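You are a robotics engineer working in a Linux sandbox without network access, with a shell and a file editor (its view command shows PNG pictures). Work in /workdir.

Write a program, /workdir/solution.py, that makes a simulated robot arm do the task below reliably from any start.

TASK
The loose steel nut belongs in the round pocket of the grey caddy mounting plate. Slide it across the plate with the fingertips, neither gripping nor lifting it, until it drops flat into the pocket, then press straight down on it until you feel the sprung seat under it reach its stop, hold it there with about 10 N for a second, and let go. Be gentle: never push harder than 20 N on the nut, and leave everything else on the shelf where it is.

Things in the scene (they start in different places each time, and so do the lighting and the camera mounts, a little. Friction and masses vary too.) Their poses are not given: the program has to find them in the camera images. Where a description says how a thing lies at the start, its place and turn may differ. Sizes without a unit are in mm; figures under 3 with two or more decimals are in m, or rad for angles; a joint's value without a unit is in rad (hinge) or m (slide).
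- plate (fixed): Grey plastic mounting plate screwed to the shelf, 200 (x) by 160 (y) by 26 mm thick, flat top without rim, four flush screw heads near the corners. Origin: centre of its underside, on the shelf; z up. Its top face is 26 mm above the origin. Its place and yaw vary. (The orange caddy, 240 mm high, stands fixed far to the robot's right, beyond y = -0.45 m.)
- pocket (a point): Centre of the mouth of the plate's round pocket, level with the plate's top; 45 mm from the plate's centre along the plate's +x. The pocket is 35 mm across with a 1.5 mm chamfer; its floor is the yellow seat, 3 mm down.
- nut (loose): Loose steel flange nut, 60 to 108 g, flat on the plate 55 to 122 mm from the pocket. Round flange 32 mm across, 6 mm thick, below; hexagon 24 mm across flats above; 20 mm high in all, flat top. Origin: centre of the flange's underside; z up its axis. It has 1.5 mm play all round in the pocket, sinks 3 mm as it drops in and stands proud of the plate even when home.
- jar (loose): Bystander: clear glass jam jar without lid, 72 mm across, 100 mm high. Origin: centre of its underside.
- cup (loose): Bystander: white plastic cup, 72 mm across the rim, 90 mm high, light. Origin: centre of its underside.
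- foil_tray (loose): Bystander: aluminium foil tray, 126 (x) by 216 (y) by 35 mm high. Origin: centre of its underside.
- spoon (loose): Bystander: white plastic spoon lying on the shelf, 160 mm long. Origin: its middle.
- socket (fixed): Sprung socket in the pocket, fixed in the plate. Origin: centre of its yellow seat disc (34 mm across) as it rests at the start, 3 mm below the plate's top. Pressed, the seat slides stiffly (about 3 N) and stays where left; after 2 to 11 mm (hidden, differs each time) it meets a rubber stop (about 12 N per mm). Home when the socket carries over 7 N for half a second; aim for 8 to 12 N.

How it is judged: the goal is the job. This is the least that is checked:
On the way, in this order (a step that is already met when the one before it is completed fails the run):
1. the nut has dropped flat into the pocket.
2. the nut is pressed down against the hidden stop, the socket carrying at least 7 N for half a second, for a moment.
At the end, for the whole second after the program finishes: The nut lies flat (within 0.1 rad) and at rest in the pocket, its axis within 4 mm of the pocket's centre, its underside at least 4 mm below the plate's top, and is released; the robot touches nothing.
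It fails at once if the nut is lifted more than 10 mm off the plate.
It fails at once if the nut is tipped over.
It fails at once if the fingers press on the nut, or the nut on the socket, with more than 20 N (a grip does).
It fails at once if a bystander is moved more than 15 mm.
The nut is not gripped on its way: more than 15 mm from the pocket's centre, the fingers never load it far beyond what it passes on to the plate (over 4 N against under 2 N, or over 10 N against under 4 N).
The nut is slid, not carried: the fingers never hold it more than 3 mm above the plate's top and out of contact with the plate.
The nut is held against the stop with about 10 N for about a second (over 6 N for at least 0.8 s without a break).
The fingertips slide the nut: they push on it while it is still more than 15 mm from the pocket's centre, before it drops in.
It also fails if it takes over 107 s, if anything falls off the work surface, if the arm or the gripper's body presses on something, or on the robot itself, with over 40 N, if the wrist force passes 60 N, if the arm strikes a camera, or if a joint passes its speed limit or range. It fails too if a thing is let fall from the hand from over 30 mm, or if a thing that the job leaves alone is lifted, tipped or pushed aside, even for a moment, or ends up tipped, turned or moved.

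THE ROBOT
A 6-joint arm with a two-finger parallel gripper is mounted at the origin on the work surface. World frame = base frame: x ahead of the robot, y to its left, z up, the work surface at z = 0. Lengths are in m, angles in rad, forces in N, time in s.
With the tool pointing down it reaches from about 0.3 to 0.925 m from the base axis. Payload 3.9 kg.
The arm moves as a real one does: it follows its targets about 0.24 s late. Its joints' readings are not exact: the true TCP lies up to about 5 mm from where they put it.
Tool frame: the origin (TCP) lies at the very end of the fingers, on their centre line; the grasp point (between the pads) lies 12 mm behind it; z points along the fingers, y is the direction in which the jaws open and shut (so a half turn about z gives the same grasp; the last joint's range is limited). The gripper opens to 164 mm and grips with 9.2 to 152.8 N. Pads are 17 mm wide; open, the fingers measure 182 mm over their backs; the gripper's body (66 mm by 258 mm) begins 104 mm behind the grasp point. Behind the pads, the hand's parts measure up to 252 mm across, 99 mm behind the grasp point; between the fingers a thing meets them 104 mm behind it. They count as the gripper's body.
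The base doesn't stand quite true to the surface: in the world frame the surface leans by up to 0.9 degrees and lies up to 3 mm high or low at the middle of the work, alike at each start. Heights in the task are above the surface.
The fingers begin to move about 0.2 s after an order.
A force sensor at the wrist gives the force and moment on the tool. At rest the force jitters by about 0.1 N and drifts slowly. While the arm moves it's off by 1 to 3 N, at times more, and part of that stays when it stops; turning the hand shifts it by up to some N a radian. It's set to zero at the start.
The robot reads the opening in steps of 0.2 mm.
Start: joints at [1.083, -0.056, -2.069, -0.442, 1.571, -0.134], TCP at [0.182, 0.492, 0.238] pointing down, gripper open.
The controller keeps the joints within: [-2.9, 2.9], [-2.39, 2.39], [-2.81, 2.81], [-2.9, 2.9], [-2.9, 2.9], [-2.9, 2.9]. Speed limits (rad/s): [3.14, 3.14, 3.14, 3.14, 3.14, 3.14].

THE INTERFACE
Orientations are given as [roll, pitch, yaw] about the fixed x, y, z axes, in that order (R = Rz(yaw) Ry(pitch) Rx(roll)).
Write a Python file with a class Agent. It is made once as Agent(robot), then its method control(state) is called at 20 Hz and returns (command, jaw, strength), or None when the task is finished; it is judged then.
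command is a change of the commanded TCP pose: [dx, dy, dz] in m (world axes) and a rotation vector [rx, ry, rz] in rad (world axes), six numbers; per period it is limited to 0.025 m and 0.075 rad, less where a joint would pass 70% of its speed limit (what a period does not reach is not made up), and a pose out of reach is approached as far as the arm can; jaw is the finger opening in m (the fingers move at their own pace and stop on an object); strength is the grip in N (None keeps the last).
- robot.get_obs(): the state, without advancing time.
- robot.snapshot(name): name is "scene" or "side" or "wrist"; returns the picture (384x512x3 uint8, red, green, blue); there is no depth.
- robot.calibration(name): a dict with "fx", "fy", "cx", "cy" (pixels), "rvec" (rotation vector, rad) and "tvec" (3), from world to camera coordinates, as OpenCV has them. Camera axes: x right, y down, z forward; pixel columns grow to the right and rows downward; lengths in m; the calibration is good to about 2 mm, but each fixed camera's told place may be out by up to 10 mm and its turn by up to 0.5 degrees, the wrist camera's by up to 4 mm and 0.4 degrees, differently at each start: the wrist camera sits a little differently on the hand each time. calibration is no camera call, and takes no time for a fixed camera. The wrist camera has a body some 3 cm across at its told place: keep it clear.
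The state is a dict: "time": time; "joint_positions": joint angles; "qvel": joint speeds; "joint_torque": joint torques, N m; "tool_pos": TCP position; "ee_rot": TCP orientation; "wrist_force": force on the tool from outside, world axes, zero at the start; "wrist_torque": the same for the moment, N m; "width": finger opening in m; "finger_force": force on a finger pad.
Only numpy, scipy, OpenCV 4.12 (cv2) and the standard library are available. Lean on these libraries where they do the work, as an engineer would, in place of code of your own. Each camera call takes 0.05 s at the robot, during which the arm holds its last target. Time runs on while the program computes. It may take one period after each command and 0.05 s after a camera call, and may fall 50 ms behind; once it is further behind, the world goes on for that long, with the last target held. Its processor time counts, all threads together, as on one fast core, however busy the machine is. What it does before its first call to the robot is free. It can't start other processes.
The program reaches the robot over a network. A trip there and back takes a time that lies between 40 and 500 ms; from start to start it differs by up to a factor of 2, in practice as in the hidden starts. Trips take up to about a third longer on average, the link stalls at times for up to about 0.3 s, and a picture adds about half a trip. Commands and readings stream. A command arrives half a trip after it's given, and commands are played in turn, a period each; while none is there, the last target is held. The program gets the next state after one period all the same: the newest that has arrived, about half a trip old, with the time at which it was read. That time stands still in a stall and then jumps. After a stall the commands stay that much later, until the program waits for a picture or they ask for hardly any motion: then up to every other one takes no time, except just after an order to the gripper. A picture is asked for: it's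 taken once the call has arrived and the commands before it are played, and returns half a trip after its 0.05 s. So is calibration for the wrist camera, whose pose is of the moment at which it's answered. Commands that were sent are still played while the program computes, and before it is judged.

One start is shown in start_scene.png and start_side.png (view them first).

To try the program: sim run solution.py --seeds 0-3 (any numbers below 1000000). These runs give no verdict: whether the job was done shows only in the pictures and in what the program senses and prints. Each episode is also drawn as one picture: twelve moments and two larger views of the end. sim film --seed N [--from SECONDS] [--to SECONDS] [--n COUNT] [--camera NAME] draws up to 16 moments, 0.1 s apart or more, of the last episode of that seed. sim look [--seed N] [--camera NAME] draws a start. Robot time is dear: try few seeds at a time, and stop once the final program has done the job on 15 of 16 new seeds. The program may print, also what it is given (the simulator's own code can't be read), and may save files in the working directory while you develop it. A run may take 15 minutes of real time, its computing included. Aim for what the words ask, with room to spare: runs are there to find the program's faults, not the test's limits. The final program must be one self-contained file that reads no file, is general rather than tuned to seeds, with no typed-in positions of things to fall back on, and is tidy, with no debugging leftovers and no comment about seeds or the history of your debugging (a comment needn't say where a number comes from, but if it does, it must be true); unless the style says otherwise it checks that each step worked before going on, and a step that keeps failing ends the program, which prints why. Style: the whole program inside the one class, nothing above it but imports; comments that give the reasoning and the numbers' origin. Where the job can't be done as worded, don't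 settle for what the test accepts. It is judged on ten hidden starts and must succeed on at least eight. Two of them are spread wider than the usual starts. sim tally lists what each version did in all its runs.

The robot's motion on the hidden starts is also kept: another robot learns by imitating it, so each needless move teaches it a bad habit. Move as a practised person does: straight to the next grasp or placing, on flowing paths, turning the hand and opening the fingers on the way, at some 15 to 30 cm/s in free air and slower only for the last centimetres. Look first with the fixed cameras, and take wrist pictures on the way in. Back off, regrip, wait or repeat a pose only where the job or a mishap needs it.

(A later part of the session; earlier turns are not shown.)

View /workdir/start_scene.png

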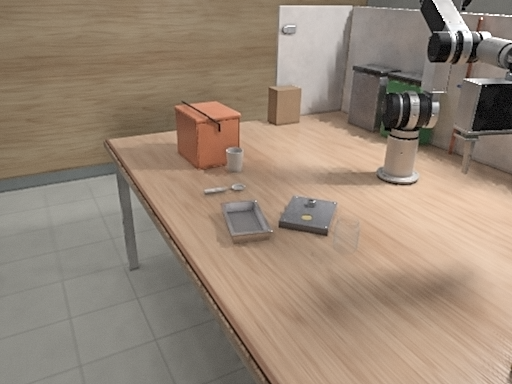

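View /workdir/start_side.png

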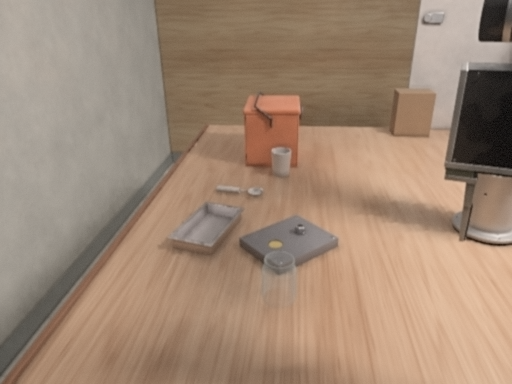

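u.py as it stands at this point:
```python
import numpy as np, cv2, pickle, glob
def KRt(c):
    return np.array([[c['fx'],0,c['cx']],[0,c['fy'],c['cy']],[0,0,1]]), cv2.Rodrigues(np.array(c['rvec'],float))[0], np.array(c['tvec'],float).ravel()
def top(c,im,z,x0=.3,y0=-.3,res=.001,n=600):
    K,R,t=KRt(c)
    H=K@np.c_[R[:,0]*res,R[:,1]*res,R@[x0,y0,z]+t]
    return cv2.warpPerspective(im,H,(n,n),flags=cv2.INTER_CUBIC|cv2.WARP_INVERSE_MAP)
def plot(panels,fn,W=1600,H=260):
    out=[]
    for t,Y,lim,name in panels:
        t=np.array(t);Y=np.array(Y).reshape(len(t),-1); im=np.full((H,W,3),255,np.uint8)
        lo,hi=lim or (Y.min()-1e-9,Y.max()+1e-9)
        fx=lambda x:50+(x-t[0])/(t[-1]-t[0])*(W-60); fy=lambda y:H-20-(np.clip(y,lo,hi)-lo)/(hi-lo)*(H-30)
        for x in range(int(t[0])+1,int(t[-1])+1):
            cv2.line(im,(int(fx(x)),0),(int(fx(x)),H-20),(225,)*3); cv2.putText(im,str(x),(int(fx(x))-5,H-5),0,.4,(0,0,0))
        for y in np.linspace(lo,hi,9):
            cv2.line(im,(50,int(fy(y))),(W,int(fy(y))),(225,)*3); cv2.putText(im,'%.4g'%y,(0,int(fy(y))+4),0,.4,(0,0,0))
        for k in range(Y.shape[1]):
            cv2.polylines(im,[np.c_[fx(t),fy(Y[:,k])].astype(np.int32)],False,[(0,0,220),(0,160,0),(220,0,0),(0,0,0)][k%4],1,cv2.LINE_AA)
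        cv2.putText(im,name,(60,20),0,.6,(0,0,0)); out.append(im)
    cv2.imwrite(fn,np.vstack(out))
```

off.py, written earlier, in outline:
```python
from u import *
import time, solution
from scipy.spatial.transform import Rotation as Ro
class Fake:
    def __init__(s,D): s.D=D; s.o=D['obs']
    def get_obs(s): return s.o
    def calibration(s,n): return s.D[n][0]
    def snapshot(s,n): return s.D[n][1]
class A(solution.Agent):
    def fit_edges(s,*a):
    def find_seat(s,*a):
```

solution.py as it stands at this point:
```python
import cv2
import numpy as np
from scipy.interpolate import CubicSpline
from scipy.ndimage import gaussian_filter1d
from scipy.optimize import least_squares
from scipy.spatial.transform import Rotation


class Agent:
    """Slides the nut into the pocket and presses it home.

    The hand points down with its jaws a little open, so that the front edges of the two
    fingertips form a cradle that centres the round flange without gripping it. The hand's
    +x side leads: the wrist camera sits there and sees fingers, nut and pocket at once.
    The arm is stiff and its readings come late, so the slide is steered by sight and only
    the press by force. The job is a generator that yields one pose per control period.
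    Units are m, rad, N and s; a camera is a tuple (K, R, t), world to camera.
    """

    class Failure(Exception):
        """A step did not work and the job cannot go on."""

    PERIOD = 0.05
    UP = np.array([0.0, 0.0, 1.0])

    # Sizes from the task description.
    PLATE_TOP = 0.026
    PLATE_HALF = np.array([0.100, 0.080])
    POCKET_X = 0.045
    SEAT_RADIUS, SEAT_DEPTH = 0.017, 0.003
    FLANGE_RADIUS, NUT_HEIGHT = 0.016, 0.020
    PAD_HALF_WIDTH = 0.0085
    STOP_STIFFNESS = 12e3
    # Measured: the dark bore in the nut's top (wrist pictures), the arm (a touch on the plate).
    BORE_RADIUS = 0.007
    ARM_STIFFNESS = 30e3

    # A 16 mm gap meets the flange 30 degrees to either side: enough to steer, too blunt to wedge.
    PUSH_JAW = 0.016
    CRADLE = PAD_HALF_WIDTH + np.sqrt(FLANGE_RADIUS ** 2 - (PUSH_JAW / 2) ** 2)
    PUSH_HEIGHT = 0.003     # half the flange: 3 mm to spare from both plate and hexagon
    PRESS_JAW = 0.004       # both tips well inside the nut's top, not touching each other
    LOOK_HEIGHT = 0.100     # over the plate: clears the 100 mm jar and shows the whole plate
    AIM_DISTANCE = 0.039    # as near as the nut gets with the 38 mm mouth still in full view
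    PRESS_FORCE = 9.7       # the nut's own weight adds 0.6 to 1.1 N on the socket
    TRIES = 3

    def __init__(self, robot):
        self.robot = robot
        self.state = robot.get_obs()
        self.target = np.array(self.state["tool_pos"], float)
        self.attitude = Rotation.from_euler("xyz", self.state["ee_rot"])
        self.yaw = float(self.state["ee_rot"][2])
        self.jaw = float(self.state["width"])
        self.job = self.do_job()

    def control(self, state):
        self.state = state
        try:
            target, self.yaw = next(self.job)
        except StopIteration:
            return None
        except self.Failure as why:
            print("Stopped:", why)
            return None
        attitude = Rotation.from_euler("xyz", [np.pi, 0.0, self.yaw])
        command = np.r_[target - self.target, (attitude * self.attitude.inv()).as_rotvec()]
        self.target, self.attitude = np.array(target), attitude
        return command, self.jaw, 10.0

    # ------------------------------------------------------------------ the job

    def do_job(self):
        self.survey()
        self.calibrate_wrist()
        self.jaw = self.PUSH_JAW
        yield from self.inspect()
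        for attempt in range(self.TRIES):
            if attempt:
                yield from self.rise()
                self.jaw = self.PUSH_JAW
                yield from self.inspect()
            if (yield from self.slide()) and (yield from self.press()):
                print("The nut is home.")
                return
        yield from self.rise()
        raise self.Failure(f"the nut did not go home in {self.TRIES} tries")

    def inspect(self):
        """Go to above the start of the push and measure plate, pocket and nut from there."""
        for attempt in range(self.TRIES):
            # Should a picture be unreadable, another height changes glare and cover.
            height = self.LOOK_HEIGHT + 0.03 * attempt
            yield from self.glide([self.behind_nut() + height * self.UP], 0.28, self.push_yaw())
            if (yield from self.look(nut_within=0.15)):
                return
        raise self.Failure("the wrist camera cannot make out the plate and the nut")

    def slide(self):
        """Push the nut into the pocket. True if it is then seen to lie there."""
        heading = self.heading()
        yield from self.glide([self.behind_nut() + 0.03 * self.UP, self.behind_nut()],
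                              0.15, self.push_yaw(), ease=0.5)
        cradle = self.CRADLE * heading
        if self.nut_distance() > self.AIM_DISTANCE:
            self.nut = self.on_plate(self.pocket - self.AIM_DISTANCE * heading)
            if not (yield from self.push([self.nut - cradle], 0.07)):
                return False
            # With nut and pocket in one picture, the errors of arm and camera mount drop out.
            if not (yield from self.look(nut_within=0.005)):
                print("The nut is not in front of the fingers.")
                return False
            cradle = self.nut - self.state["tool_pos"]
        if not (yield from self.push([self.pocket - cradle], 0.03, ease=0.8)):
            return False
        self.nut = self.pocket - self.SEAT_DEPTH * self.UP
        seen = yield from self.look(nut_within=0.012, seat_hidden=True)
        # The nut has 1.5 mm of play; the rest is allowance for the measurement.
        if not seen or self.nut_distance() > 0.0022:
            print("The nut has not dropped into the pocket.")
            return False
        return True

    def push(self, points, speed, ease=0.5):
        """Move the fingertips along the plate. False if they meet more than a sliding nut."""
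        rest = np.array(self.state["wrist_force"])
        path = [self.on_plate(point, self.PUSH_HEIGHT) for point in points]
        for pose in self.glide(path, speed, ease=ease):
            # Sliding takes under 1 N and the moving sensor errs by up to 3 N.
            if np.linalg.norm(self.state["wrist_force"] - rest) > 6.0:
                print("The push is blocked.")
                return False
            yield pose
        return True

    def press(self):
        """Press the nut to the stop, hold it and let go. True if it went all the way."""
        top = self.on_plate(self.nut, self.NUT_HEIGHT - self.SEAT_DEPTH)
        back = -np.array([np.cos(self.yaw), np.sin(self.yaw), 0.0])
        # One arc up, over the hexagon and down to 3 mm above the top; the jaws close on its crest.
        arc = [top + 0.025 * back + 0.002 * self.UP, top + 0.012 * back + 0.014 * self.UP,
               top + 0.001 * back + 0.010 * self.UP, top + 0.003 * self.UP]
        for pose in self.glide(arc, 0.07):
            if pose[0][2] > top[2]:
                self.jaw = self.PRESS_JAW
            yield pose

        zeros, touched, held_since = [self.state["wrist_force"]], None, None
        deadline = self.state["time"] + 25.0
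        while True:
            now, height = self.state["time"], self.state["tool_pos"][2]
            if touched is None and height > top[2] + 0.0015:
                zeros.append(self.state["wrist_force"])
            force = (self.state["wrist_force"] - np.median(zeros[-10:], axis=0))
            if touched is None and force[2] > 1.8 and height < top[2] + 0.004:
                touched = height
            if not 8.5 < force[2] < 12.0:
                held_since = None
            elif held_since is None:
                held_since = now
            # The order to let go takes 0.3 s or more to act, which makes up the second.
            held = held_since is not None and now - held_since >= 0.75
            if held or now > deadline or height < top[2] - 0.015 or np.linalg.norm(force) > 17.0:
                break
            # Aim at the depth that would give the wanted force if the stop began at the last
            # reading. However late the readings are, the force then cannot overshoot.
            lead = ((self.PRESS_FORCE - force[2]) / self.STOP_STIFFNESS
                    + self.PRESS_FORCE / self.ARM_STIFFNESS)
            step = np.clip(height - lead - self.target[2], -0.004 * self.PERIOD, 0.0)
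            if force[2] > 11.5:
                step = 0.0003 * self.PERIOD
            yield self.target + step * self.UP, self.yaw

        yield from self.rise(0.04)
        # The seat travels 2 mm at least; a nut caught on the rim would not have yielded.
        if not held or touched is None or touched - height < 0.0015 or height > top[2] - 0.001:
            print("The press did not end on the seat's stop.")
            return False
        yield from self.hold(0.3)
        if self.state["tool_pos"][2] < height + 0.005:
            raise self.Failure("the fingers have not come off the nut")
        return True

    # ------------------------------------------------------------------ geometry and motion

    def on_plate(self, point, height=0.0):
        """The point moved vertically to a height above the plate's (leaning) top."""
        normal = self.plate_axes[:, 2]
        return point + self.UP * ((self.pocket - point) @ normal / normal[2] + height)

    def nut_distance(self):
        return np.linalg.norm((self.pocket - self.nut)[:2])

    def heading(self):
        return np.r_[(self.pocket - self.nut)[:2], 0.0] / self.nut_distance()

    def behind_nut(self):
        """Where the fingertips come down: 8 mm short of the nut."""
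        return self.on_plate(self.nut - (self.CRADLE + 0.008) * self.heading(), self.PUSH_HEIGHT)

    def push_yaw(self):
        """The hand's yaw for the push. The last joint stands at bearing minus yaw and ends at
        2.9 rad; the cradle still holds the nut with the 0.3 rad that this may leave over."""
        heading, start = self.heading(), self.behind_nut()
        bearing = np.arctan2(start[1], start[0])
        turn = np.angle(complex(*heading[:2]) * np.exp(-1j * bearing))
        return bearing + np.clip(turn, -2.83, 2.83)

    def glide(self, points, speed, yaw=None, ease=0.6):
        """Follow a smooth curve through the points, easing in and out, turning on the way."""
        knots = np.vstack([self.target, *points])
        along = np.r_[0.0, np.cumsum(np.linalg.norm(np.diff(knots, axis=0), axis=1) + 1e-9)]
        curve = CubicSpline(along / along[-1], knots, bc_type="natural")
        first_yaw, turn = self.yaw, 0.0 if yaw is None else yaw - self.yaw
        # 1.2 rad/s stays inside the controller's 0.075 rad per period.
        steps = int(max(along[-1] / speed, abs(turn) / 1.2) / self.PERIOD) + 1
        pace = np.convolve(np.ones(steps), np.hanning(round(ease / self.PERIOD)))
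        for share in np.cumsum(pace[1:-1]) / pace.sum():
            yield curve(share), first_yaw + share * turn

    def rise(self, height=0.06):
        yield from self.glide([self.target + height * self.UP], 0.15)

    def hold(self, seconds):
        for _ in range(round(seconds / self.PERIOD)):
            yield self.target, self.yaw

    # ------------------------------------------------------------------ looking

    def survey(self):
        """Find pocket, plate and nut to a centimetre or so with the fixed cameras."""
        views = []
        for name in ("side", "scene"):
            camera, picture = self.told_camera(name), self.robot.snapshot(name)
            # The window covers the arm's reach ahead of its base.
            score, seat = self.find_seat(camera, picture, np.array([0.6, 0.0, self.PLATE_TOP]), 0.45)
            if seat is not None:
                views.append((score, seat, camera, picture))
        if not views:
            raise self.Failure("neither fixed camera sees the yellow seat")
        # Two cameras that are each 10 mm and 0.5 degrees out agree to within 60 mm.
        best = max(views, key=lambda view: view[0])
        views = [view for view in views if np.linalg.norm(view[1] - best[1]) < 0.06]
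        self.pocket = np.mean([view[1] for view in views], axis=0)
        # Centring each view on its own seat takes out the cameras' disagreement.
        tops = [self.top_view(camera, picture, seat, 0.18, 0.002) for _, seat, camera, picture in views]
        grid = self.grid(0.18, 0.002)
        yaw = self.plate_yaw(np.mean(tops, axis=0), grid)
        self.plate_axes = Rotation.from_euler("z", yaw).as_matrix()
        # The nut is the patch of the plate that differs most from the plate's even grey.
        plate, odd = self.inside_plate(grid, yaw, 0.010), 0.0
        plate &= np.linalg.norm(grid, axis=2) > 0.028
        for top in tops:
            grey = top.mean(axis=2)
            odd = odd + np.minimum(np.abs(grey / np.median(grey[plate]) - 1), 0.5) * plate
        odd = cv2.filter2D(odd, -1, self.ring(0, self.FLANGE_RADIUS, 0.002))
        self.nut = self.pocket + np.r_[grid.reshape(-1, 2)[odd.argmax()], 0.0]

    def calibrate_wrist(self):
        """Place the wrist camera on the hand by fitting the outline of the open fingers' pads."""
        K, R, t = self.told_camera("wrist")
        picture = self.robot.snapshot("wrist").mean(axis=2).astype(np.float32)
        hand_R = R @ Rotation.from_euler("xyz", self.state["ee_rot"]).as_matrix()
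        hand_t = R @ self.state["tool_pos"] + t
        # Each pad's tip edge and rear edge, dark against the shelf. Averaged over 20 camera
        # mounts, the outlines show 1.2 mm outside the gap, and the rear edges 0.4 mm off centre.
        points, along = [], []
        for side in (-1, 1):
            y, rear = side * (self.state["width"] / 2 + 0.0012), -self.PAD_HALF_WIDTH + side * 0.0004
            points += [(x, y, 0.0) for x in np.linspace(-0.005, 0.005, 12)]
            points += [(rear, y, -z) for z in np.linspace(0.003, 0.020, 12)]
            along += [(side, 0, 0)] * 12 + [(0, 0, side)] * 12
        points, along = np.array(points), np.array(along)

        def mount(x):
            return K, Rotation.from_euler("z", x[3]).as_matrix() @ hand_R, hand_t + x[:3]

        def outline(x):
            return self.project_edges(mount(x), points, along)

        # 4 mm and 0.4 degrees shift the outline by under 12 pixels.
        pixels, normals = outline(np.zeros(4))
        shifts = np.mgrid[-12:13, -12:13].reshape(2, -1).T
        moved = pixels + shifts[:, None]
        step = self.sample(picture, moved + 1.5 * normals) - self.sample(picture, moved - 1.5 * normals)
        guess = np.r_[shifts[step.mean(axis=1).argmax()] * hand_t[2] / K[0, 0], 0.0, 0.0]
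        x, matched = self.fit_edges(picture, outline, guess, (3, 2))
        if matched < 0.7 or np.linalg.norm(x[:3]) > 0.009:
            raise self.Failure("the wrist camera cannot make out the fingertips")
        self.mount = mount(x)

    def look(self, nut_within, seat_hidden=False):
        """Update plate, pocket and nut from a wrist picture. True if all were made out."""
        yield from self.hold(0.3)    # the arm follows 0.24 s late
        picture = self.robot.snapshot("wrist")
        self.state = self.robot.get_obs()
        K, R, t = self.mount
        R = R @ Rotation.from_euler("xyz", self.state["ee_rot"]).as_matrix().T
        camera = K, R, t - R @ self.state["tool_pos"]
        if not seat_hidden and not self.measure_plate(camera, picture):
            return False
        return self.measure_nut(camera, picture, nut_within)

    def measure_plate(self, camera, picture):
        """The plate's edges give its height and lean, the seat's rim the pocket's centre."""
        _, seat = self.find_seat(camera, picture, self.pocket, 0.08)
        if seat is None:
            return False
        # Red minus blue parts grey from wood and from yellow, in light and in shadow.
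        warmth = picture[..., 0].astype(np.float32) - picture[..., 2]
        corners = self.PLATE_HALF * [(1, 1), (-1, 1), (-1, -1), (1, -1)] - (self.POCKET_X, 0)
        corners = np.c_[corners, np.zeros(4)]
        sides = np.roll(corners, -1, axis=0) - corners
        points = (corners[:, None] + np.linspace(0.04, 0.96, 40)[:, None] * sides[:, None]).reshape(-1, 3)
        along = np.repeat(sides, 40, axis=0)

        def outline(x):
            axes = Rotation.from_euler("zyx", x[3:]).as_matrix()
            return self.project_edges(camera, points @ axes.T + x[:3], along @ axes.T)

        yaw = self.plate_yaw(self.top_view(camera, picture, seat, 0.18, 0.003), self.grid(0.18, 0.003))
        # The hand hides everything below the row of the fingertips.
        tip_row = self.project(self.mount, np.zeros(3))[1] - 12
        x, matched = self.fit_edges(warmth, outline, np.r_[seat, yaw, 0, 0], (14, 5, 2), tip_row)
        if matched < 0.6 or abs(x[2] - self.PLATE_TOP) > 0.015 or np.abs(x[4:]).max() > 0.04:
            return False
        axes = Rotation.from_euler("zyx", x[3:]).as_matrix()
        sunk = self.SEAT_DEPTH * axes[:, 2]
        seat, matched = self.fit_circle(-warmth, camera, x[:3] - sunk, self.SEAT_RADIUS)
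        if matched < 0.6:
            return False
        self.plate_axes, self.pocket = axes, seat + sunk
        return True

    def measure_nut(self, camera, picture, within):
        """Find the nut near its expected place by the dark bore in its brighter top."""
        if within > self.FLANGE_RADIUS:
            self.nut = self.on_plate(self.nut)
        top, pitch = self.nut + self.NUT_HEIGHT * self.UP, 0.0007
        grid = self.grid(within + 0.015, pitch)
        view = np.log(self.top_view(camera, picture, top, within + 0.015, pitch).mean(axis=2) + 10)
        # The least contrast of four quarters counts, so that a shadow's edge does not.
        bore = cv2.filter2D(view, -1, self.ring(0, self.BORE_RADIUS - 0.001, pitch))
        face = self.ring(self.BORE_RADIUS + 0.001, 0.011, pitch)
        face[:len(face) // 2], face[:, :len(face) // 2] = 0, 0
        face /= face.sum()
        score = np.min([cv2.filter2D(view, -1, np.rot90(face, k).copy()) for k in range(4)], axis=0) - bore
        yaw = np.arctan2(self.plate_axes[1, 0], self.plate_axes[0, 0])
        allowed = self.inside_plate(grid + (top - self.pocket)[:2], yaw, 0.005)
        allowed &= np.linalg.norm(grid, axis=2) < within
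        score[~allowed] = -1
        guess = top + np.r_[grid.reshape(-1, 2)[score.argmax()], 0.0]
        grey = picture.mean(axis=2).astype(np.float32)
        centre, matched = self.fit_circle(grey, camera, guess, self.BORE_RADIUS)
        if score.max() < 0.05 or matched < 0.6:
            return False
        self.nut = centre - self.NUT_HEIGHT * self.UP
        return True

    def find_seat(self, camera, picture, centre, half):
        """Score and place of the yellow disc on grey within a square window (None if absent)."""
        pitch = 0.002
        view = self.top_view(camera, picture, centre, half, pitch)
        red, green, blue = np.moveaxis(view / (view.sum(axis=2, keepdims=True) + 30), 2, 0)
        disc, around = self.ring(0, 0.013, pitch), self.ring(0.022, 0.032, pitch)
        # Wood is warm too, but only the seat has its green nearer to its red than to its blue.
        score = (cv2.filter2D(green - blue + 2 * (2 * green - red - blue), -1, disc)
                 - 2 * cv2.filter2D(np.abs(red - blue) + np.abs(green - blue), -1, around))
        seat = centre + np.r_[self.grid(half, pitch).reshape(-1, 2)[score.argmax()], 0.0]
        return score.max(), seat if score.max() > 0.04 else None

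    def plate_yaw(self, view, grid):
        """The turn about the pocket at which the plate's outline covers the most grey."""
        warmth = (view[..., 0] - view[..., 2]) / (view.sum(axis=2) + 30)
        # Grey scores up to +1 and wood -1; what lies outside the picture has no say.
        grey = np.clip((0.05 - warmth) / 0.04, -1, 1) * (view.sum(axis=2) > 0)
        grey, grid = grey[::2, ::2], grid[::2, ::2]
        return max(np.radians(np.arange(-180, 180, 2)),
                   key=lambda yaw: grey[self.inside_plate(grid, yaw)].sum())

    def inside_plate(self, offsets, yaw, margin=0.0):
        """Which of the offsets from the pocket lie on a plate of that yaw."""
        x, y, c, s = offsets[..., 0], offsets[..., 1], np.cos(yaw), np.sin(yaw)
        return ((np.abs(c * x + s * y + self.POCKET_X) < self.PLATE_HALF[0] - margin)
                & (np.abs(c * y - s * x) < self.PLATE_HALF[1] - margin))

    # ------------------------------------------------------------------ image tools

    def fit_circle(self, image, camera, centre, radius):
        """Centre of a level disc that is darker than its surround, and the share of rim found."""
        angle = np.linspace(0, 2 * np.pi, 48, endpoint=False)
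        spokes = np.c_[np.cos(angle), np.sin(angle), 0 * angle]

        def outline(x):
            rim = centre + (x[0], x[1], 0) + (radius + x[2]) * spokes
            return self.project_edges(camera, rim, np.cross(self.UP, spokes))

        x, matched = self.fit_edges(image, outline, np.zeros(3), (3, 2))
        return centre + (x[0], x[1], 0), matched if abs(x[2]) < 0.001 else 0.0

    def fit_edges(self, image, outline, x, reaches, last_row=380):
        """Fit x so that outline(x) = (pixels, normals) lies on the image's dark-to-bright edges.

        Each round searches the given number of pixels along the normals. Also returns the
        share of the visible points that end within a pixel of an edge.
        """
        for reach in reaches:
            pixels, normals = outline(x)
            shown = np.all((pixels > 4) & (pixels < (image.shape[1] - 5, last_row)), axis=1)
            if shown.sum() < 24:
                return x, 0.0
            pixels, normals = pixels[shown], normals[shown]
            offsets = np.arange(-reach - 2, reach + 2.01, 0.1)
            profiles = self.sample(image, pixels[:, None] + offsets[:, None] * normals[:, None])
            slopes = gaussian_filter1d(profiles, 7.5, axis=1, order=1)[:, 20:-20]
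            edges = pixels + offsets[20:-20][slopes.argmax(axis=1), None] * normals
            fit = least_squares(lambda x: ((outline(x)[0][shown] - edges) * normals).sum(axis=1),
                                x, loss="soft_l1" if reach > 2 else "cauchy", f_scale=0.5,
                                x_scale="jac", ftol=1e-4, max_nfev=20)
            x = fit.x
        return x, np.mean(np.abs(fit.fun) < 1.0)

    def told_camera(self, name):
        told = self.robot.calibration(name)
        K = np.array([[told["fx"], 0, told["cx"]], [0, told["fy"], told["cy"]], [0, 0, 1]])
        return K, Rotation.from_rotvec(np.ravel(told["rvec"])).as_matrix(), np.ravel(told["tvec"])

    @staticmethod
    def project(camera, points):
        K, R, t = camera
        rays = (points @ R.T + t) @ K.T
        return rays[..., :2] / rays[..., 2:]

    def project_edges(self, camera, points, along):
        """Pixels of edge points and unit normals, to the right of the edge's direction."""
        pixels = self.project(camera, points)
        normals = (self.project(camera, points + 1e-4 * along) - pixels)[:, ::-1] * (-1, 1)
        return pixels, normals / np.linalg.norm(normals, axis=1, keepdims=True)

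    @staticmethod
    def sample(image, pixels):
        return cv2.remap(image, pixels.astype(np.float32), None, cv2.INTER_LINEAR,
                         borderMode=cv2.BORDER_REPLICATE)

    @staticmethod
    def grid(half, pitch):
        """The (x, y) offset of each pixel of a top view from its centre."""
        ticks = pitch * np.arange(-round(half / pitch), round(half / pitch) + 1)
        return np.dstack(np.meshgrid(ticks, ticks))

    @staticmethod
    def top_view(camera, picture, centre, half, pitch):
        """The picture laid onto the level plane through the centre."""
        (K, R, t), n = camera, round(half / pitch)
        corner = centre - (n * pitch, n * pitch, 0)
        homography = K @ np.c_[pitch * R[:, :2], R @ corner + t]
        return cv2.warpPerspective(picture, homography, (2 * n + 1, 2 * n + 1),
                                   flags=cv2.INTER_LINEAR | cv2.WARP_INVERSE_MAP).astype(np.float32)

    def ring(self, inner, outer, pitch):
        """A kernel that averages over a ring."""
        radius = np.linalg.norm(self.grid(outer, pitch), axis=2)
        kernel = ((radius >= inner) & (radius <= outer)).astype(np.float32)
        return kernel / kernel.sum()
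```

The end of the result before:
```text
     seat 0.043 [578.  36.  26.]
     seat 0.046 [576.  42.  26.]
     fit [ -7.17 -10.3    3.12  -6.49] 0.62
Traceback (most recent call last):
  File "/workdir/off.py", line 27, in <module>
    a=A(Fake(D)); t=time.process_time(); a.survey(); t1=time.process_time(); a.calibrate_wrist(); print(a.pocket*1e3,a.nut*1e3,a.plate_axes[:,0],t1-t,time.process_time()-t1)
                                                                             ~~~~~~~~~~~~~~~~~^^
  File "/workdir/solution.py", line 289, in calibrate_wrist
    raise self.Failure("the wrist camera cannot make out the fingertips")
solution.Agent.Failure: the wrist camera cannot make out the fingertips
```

```bash
cd /workdir; sed -i 's/\[(side, 0, 0)\] \* 12 + \[(0, 0, side)\] \* 12/[(-side, 0, 0)] * 12 + [(0, 0, -side)] * 12/' solution.py; sed -i 's/score.max() > 0.04/score.max() > 0.0/' solution.py; python3 off.py
python3 -c "
from u import *
for f in sorted(glob.glob('d/p0*')):
  D=pickle.load(open(f,'rb'))
  for n in ('scene','side'):
    v=top(*D[n],.026).astype('f4'); s=cv2.blur(2*v[...,1]-v[...,0]-v[...,2],(15,15)); y,x=np.unravel_index(s.argmax(),s.shape); b=cv2.blur(v,(9,9)); print(n,x,y,b[y,x].round(),b[y+30,x].round(),b[50,50].round())
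"
```

```text
     seat 0.043 [578.  36.  26.]
     seat 0.046 [576.  42.  26.]
     fit [0.41 2.01 1.95 2.23] 1.0
[577.  39.  26.] [513.  47.  26.] [ 0.53 -0.85 -0.  ] 0.07129574699999996 0.009713513000000118
     seat 0.022 [618.  16.  26.]
     seat 0.034 [624.  28.  26.]
     fit [-0.61 -0.15 -1.47 -2.41] 1.0
[621.  22.  26.] [555.  48.  26.] [0.99 0.14 0.  ] 0.07005415399999992 0.010351143999999923
     seat 0.141 [562. 106.  26.]
     seat 0.122 [580. 116.  26.]
     fit [-3.35  1.15  0.14 -4.22] 1.0
[571. 111.  26.] [503.  89.  26.] [0.47 0.88 0.  ] 0.06701573500000002 0.008562442999999975
[-0.72  0.09 -0.2  -0.79] [1.64 1.57 1.75 2.95]
     seat 0.022 [618.  16.  26.]
     seat 0.034 [624.  28.  26.]
     fit [-0.61 -0.15 -1.47 -2.41] 1.0
     seat 0.236 [615.  16.  26.]
     fit [614.94  16.03  27.46 189.12  -3.54  15.51] 1.0
     fit [0.42 0.56 0.32] 1.0
     fit [-0.36 -0.01  0.21] 1.0
True [615.36  16.59  27.46] [551.84  48.69  27.74] [ 24.24  -6.88 122.48] 0.0944109769999999
     seat 0.234 [615.36  16.59  27.46]
     fit [614.97  15.97  26.99 190.41   3.7   22.51] 1.0
     fit [0.42 0.69 0.4 ] 1.0
     fit [ 0.04 -0.02  0.27] 1.0
True [615.38  16.66  26.99] [551.88  48.67  27.94] [29.17 -7.04 62.22] 0.08734276499999982
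     seat 0.232 [615.38  14.66  26.99]
     fit [614.97  15.94  26.79 190.43   2.65  20.05] 1.0
     fit [0.44 0.63 0.44] 1.0
     fit [-0.01 -0.    0.34] 1.0
True [615.41  16.56  26.79] [551.87  48.67  27.6 ] [34.18 -7.02 12.58] 0.093759017
     seat 0.232 [615.41  14.56  26.79]
     fit [615.    15.93  26.76 190.4    2.67  19.78] 1.0
     fit [0.4  0.62 0.42] 1.0
     fit [ 0.05 -0.    0.36] 0.94
True [615.4   16.55  26.76] [551.92  48.67  27.56] [34.18 -6.99 -0.61] 0.09624950500000007
     seat 0.233 [615.4   14.55  26.76]
     fit [614.98  15.9   26.81 190.82   3.34  22.06] 1.0
     fit [0.46 0.62 0.42] 1.0
     fit [ 0.02 -0.06  0.31] 0.94
True [615.44  16.52  26.81] [551.93  48.61  27.73] [34.28 -6.97  1.81] 0.09157634600000009
     seat 0.232 [615.44  16.52  26.81]
     fit [615.31  16.31  27.01 188.72   7.02   8.91] 1.0
     fit [0.26 0.37 0.45] 1.0
     fit [-0.31  0.39  0.36] 0.98
True [615.57  16.69  27.01] [577.52  35.69  27.74] [22.66 -3.07  1.79] 0.08888595700000002
     seat 0.233 [613.57  16.69  27.01]
     fit [615.44  16.3   26.95 188.92   7.91  12.06] 1.0
     fit [0.21 0.41 0.42] 1.0
     fit [-0.53  0.02  0.38] 0.96
True [615.64  16.71  26.95] [585.39  30.81  27.48] [21.68 -0.99  2.06] 0.0880484130000001
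scene 277 343 [198. 183. 149.] [122. 120. 116.] [165. 137. 110.]
side 277 336 [182. 162. 116.] [108. 102.  94.] [154. 124.  96.]
scene 326 330 [184. 167. 133.] [119. 114. 112.] [169. 144. 119.]
side 319 317 [201. 175. 128.] [135. 125. 117.] [188. 157. 127.]
scene 284 420 [197. 189. 145.] [128. 126. 124.] [170. 145. 120.]
side 263 408 [186. 173. 117.] [119. 114. 108.] [152. 119.  91.]
```

```bash
cd /workdir; for s in $(seq 1 24); do for c in scene side; do f=$(sim look --seed $s --camera $c | sed 's/picture: //'); cp $f w/${c}_$s.png; done; done
python3 - <<'E'
import re
s=open('solution.py').read()
a=s.index("        disc, around = self.ring(0, 0.013"); b=s.index("    def plate_yaw")
s=s[:a]+'''        around = self.ring(0.022, 0.034, pitch)
        contrast = np.pad(self.ring(0, 0.014, pitch), 10) - around
        # Wood is warm too, but only the seat has its green nearer to its red than to its blue.
        # Taken against the surround, this hardly depends on the light's tint.
        score = np.minimum(cv2.filter2D(2 * green - red - blue, -1, contrast),
                           cv2.filter2D(green - blue, -1, contrast))
        score[cv2.filter2D(np.abs(red - blue), -1, around) > 0.09] = 0    # not on grey
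        seat = centre + np.r_[self.grid(half, pitch).reshape(-1, 2)[score.argmax()], 0.0]
        self.dbg=score
        return score.max(), seat if score.max() > 0.015 else None

'''+s[b:]
s=s.replace('''        # The hand hides everything below the row of the fingertips.
        tip_row = self.project(self.mount, np.zeros(3))[1] - 12''','''        # The gripper's body hides the picture from just below the fingertips.
        tip_row = self.project(self.mount, np.zeros(3))[1] + 10''').replace("BORE_RADIUS = 0.007\n","BORE_RADIUS = 0.0072\n")
open('solution.py','w').write(s)
E
cat > off2.py <<'E'
from off import *
D0=pickle.load(open(sorted(glob.glob('d/p0*'))[1],'rb')); T=[]
for s in range(1,25):
    D=dict(D0); out=[]
    for n in ('side','scene'): D[n]=(D0[n][0],cv2.imread(f'w/{n}_{s}.png')[...,::-1].copy())
    a=A(Fake(D)); a.verb=False
    for n in ('side','scene'):
        sc,p=a.find_seat(a.told_camera(n),D[n][1],np.array([.6,0,.026]),.45); m=a.dbg.copy(); y,x=np.unravel_index(m.argmax(),m.shape); m[max(y-12,0):y+13,max(x-12,0):x+13]=0; out+=[sc,m.max()]
        if n=='side': ps=p
    a.survey(); h=a.heading()
    print(s,np.array(out)*1e3,a.pocket*1e3,round(np.degrees(np.arctan2(*a.plate_axes[1::-1,0]))),round(np.degrees(np.arctan2(h[1],h[0]))),round(a.nut_distance()*1e3))
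    v=a.top_view(a.told_camera('side'),D['side'][1],ps,.16,.001).astype('u1'); cv2.circle(v,tuple(int(k) for k in (a.nut-a.pocket)[:2]*1e3+160),16,(255,0,0)); cv2.line(v,(160,160),tuple(int(k) for k in a.plate_axes[:2,0]*55+160),(0,0,255)); T.append(v)
cv2.imwrite('m.png',np.vstack([np.hstack(T[i:i+6]) for i in range(0,24,6)])[...,::-1])
E
python3 off2.py; python3 off.py | grep -A1 'fit \[61'
```

View /workdir/m.png

```text
1 [68.29  8.02 45.49 18.65] [566. 146.  26.] 62 19 72
2 [40.57  5.45 28.08  8.99] [566.  78.  26.] -60 -10 59
3 [39.16  5.43 31.62  6.84] [622.  22.  26.] 8 -21 73
4 [38.92 10.36 28.21 10.01] [550. -88.  26.] -58 -8 57
5 [33.17  9.44 22.96  9.1 ] [548. -35.  26.] -32 -14 81
6 [38.35 11.53 30.79 17.09] [662. -74.  26.] -18 -5 46
7 [46.83  6.71 27.69 14.9 ] [458. 112.  26.] -38 -57 59
8 [57.53  3.34 24.21  4.79] [592. 214.  26.] 38 29 57
9 [25.88  4.39 19.52  6.42] [484. -50.  26.] 32 45 76
10 [52.35  8.19 43.06 23.33] [599.   2.  26.] -52 -49 111
11 [61.72  9.18 34.13 13.72] [446. 108.  26.] -64 -55 63
12 [41.58  5.87 32.6  24.17] [468. 104.  26.] -42 -40 62
13 [42.87 12.73 30.16 14.93] [540. -70.  26.] -34 4 56
14 [37.56  7.04 30.94  8.58] [640.  94.  26.] 48 30 88
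15 [43.6  15.71 28.52 16.67] [470. -68.  26.] -66 -108 59
16 [38.28  6.83 25.72 12.  ] [682. 108.  26.] -18 -29 96
17 [36.72  9.3  22.2  11.13] [545. -39.  26.] -20 -19 104
18 [63.67  7.09 37.97 12.21] [580. 108.  26.] -58 -72 90
19 [20.75  1.9  17.93  5.81] [642.  66.  26.] -60 -24 64
20 [41.66  8.16 18.84 12.83] [574.  10.  26.] 0 32 71
21 [30.06  2.9  20.81 11.9 ] [476.  56.  26.] -60 -29 71
22 [44.12  6.03 31.5  10.72] [576.  74.  26.] 16 9 85
23 [44.88  9.62 29.85 11.01] [576.  46.  26.] -52 -61 66
24 [56.57  9.75 38.29  8.92] [487.  58.  26.] -4 -9 65
     fit [614.99  16.04  27.36 188.78  -1.47  15.73] 1.0
     fit [0.37 0.56 0.33] 1.0
--
     fit [615.05  16.12  26.87 190.42   2.96  16.9 ] 0.98
     fit [0.34 0.55 0.4 ] 1.0
--
     fit [615.08  16.12  26.71 190.6    1.73  14.55] 0.99
     fit [0.33 0.46 0.44] 1.0
--
     fit [615.13  16.08  26.67 190.69   3.05  16.41] 1.0
     fit [0.29 0.48 0.43] 1.0
--
     fit [615.06  16.02  26.77 191.12   2.93  19.07] 1.0
     fit [0.38 0.51 0.43] 1.0
--
     fit [615.3   16.33  27.03 188.34   5.94   8.  ] 1.0
     fit [0.28 0.36 0.46] 1.0
--
     fit [615.42  16.25  26.86 189.17   4.31  13.65] 1.0
     fit [0.19 0.47 0.42] 1.0
```

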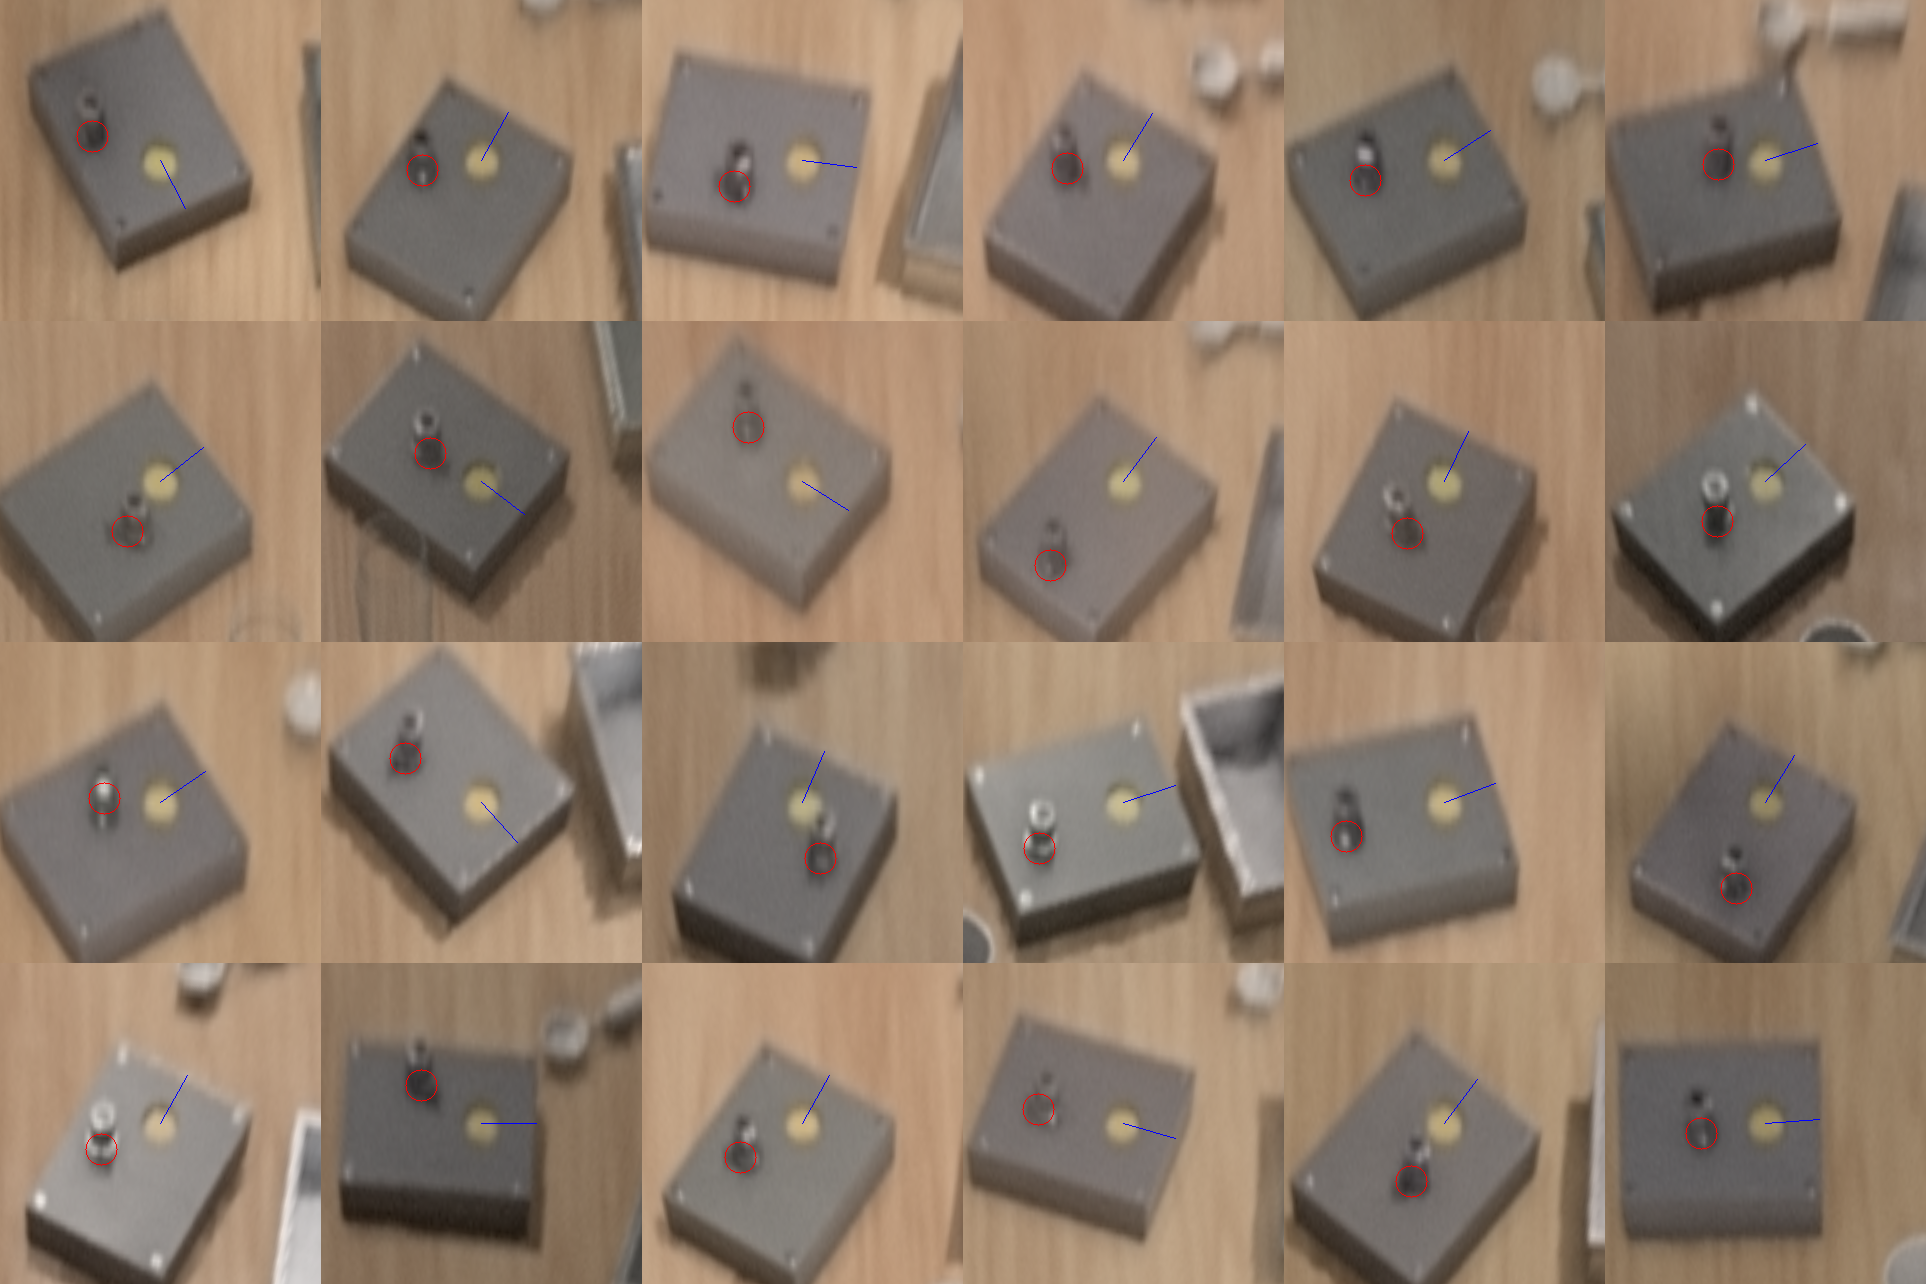

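```bash
cd /workdir; python3 - <<'E'
s=open('solution.py').read()
s=s.replace("        self.dbg=score\n","").replace("around) > 0.09]","around) > 0.11]").replace("score.max() > 0.015","score.max() > 0.012")
s=s.replace('''        # Grey scores up to +1 and wood -1; what lies outside the picture has no say.
        grey = np.clip((0.05 - warmth) / 0.04, -1, 1) * (view.sum(axis=2) > 0)''','''        warmth -= np.median(warmth[np.abs(np.linalg.norm(grid, axis=2) - 0.035) < 0.010])
        # The grey round the pocket scores +1 and wood -1; outside the picture counts for nothing.
        grey = np.clip(1 - warmth / 0.04, -1, 1) * (view.sum(axis=2) > 0)''')
open('solution.py','w').write(s)
E
cat > wrap.txt <<'E'


import pickle, time
_Base = Agent
class _Rec:
    def __init__(s, r): s.r=r; s.pics=[]; s.cal={}
    def get_obs(s): return s.r.get_obs()
    def calibration(s,n): s.cal[n]=s.r.calibration(n); return s.cal[n]
    def snapshot(s,n):
        im=s.r.snapshot(n); s.pics.append((n,im,s.r.get_obs())); return im
class Agent(_Base):
    def __init__(s, robot):
        s.log=[]; s.ev=[]; s.fits=[]; super().__init__(_Rec(robot)); s.o0=s.state; np.set_printoptions(precision=2,suppress=True,linewidth=200)
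    def fit_edges(s,*a):
        x,m=super().fit_edges(*a); s.fits.append(round(float(m),2)); return x,m
    def look(s,*a,**k):
        ok=yield from super().look(*a,**k)
        R=Rotation.from_euler('xyz',s.state['ee_rot']).as_matrix(); p=s.state['tool_pos']
        print('look t=%.1f'%s.state['time'],ok,s.fits,'pocket',s.pocket*1e3,'n',s.plate_axes[:2,2]*1e3,'nut/tool',R.T@(s.nut-p)*1e3,'nut-pocket',R.T@(s.nut-s.pocket)*1e3,'lag',(p-s.target)*1e3); s.fits=[]
        s.ev.append((s.state['time'],s.pocket.copy(),s.nut.copy(),s.plate_axes.copy()))
        return ok
    def control(s,st):
        r=super().control(st); s.log.append((st,s.target.copy(),s.jaw))
        if r is None:
            t=np.array([l[0]['time'] for l in s.log]); F=np.array([l[0]['wrist_force'] for l in s.log]); X=np.array([l[0]['tool_pos'] for l in s.log])
            if s.ev:
                m=t>s.ev[-1][0]+1.2; top=s.on_plate(s.nut,.017)[2]
                if m.any():
                    k=np.flatnonzero(m&(F[:,2]>2)&(X[:,2]<top+.004)); h=t[m&(F[:,2]>6)]
                    if len(k) and len(h): print('touch %.2f bottom %.2f  Fmax'%((X[k[0],2]-top)*1e3,(X[m,2].min()-top)*1e3),F[m][np.linalg.norm(F[m],axis=1).argmax()],'>6N for %.2f'%(h[-1]-h[0]))
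            name='d/r_%d_%d.pk'%(time.time(),s.pocket[0]*1e4 if hasattr(s,'pocket') else 0); print(name)
            pickle.dump(dict(log=s.log,ev=s.ev,pics=s.robot.pics,cal=s.robot.cal,o0=s.o0),open(name,'wb'))
        return r
E
cat > show.py <<'E'
from u import *
import sys
P=[];rows=[]
for f in sys.argv[1:]:
    D=pickle.load(open(f,'rb')); L=D['log']
    t=np.array([l[0]['time'] for l in L]); X=np.array([l[0]['tool_pos'] for l in L]); C=np.array([l[1] for l in L]);F=np.array([l[0]['wrist_force'] for l in L])
    P+=[(t,F,(-8,16),f)]
    if len(sys.argv)<5: P+=[(t,np.c_[X[:,2],C[:,2]]*1e3,(22,62),'z')]
    W=[p[1] for p in D['pics'] if p[0]=='wrist'][1:4]
    W+=[W[-1]*0]*(3-len(W))
    rows.append(np.hstack([W[0][:270]]+[cv2.resize(w[105:240,155:290],None,fx=2,fy=2,interpolation=cv2.INTER_CUBIC) for w in W[1:]]))
plot(P,'m2.png',H=220)
if len(rows)>4:
    rows+=[rows[0]*0]*(len(rows)%2); rows=[np.hstack(rows[i:i+2]) for i in range(0,len(rows),2)]
cv2.imwrite('m.png',np.vstack(rows)[...,::-1])
E
cat > go.sh <<'E'
cat solution.py wrap.txt > dev.py; sim run dev.py --seeds $1 | tee last.txt; python3 show.py $(grep -o 'd/r_.*pk' last.txt)
E
bash go.sh 1-3
```

View /workdir/m.png

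View /workdir/m2.png

```text
seed 1: ran (21.62 s, 0.21 s of it while the program computed)
  peaks (forces smoothed over 0.04 s; joint_speed as a share of its limit): {'wrist_N': 9.42, 'joint_speed': 0.2}
  printed:
    look t=4.1 True [1.0, 0.99, 1.0, 0.98] pocket [563.66  96.8   26.6 ] n [  7.26 -13.68] nut/tool [ 16.96  10.32 102.47] nut-pocket [-73.65  -2.13  -0.37] lag [-0.53  0.94  0.4 ]
    look t=6.9 True [1.0, 1.0, 0.96] pocket [563.47  98.36  27.22] n [  6.53 -11.71] nut/tool [20.51  0.2   3.24] nut-pocket [-41.26   1.67   0.47] lag [-0.17  0.04  0.16]
    look t=9.6 True [0.96] pocket [563.47  98.36  27.22] n [  6.53 -11.71] nut/tool [19.74  0.42  6.23] nut-pocket [-0.72  0.09  3.  ] lag [0.01 0.13 0.15]
    The nut is home.
    touch -0.20 bottom -7.48  Fmax [-2.97 -0.02  9.62] >6N for 1.44
    d/r_1799213466_5634.pk
seed 2: ran (27.36 s, 0.21 s of it while the program computed)
  peaks (forces smoothed over 0.04 s; joint_speed as a share of its limit): {'wrist_N': 9.08, 'joint_speed': 0.2}
  printed:
    look t=4.0 True [1.0, 0.97, 1.0, 1.0] pocket [570.2   12.56  27.35] n [ 1.84 -0.63] nut/tool [ 28.38  20.75 101.92] nut-pocket [-63.53  -7.54  -0.16] lag [-0.52  1.05  0.39]
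    look t=6.5 True [1.0, 1.0, 1.0] pocket [570.37  14.15  27.06] n [ 1.82 -4.36] nut/tool [19.72 -0.68  3.27] nut-pocket [-41.91   0.75  -0.39] lag [-0.44  0.27  0.21]
    look t=9.2 True [1.0] pocket [570.37  14.15  27.06] n [ 1.82 -4.36] nut/tool [18.52 -0.71  6.17] nut-pocket [-1.25 -0.11  3.  ] lag [-0.03  0.08  0.11]
    The nut is home.
    touch -1.00 bottom -11.38  Fmax [-2.56  0.29  9.14] >6N for 6.10
    d/r_1799213470_5703.pk
seed 3: ran (44.13 s, 0.21 s of it while the program computed)
  peaks (forces smoothed over 0.04 s; joint_speed as a share of its limit): {'wrist_N': 8.25, 'joint_speed': 0.39}
  printed:
    look t=4.3 True [1.0, 1.0, 1.0, 1.0] pocket [615.98  15.24  27.06] n [ -1.6  -14.13] nut/tool [ 30.94   1.39 101.97] nut-pocket [-70.6  -8.4  -0.4] lag [-0.51  0.98  0.38]
    look t=7.0 True [1.0, 1.0, 0.98] pocket [616.08  16.5   26.89] n [  0.08 -14.25] nut/tool [20.36 -0.    3.29] nut-pocket [-40.83   1.    -0.39] lag [-0.2   0.3   0.17]
    look t=9.7 True [0.94] pocket [616.08  16.5   26.89] n [  0.08 -14.25] nut/tool [20.57  0.48  6.29] nut-pocket [0.12 0.35 3.  ] lag [-0.02  0.16  0.15]
    The press did not end on the seat's stop.
    look t=40.3 False [] pocket [616.08  16.5   26.89] n [  0.08 -14.25] nut/tool [ 30.12  -0.5  105.96] nut-pocket [-0.37  0.    3.  ] lag [0.33 0.17 0.38]
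    look t=41.5 False [] pocket [616.08  16.5   26.89] n [  0.08 -14.25] nut/tool [ 30.1    0.01 135.28] nut-pocket [-0.37  0.    3.  ] lag [ 0.03  0.17 -0.3 ]
    look t=42.8 False [] pocket [616.08  16.5   26.89] n [  0.08 -14.25] nut/tool [ 30.09   0.   165.24] nut-pocket [-0.37  0.    3.  ] lag [ 0.04  0.16 -0.35]
    Stopped: the wrist camera cannot make out the plate and the nut
    d/r_1799213479_6160.pk
seed 1 drawn, picture: /workdir/pics/film_7_1.png
seed 2 drawn, picture: /workdir/pics/film_7_2.png
seed 3 drawn, picture: /workdir/pics/film_7_3.png
3 run
```

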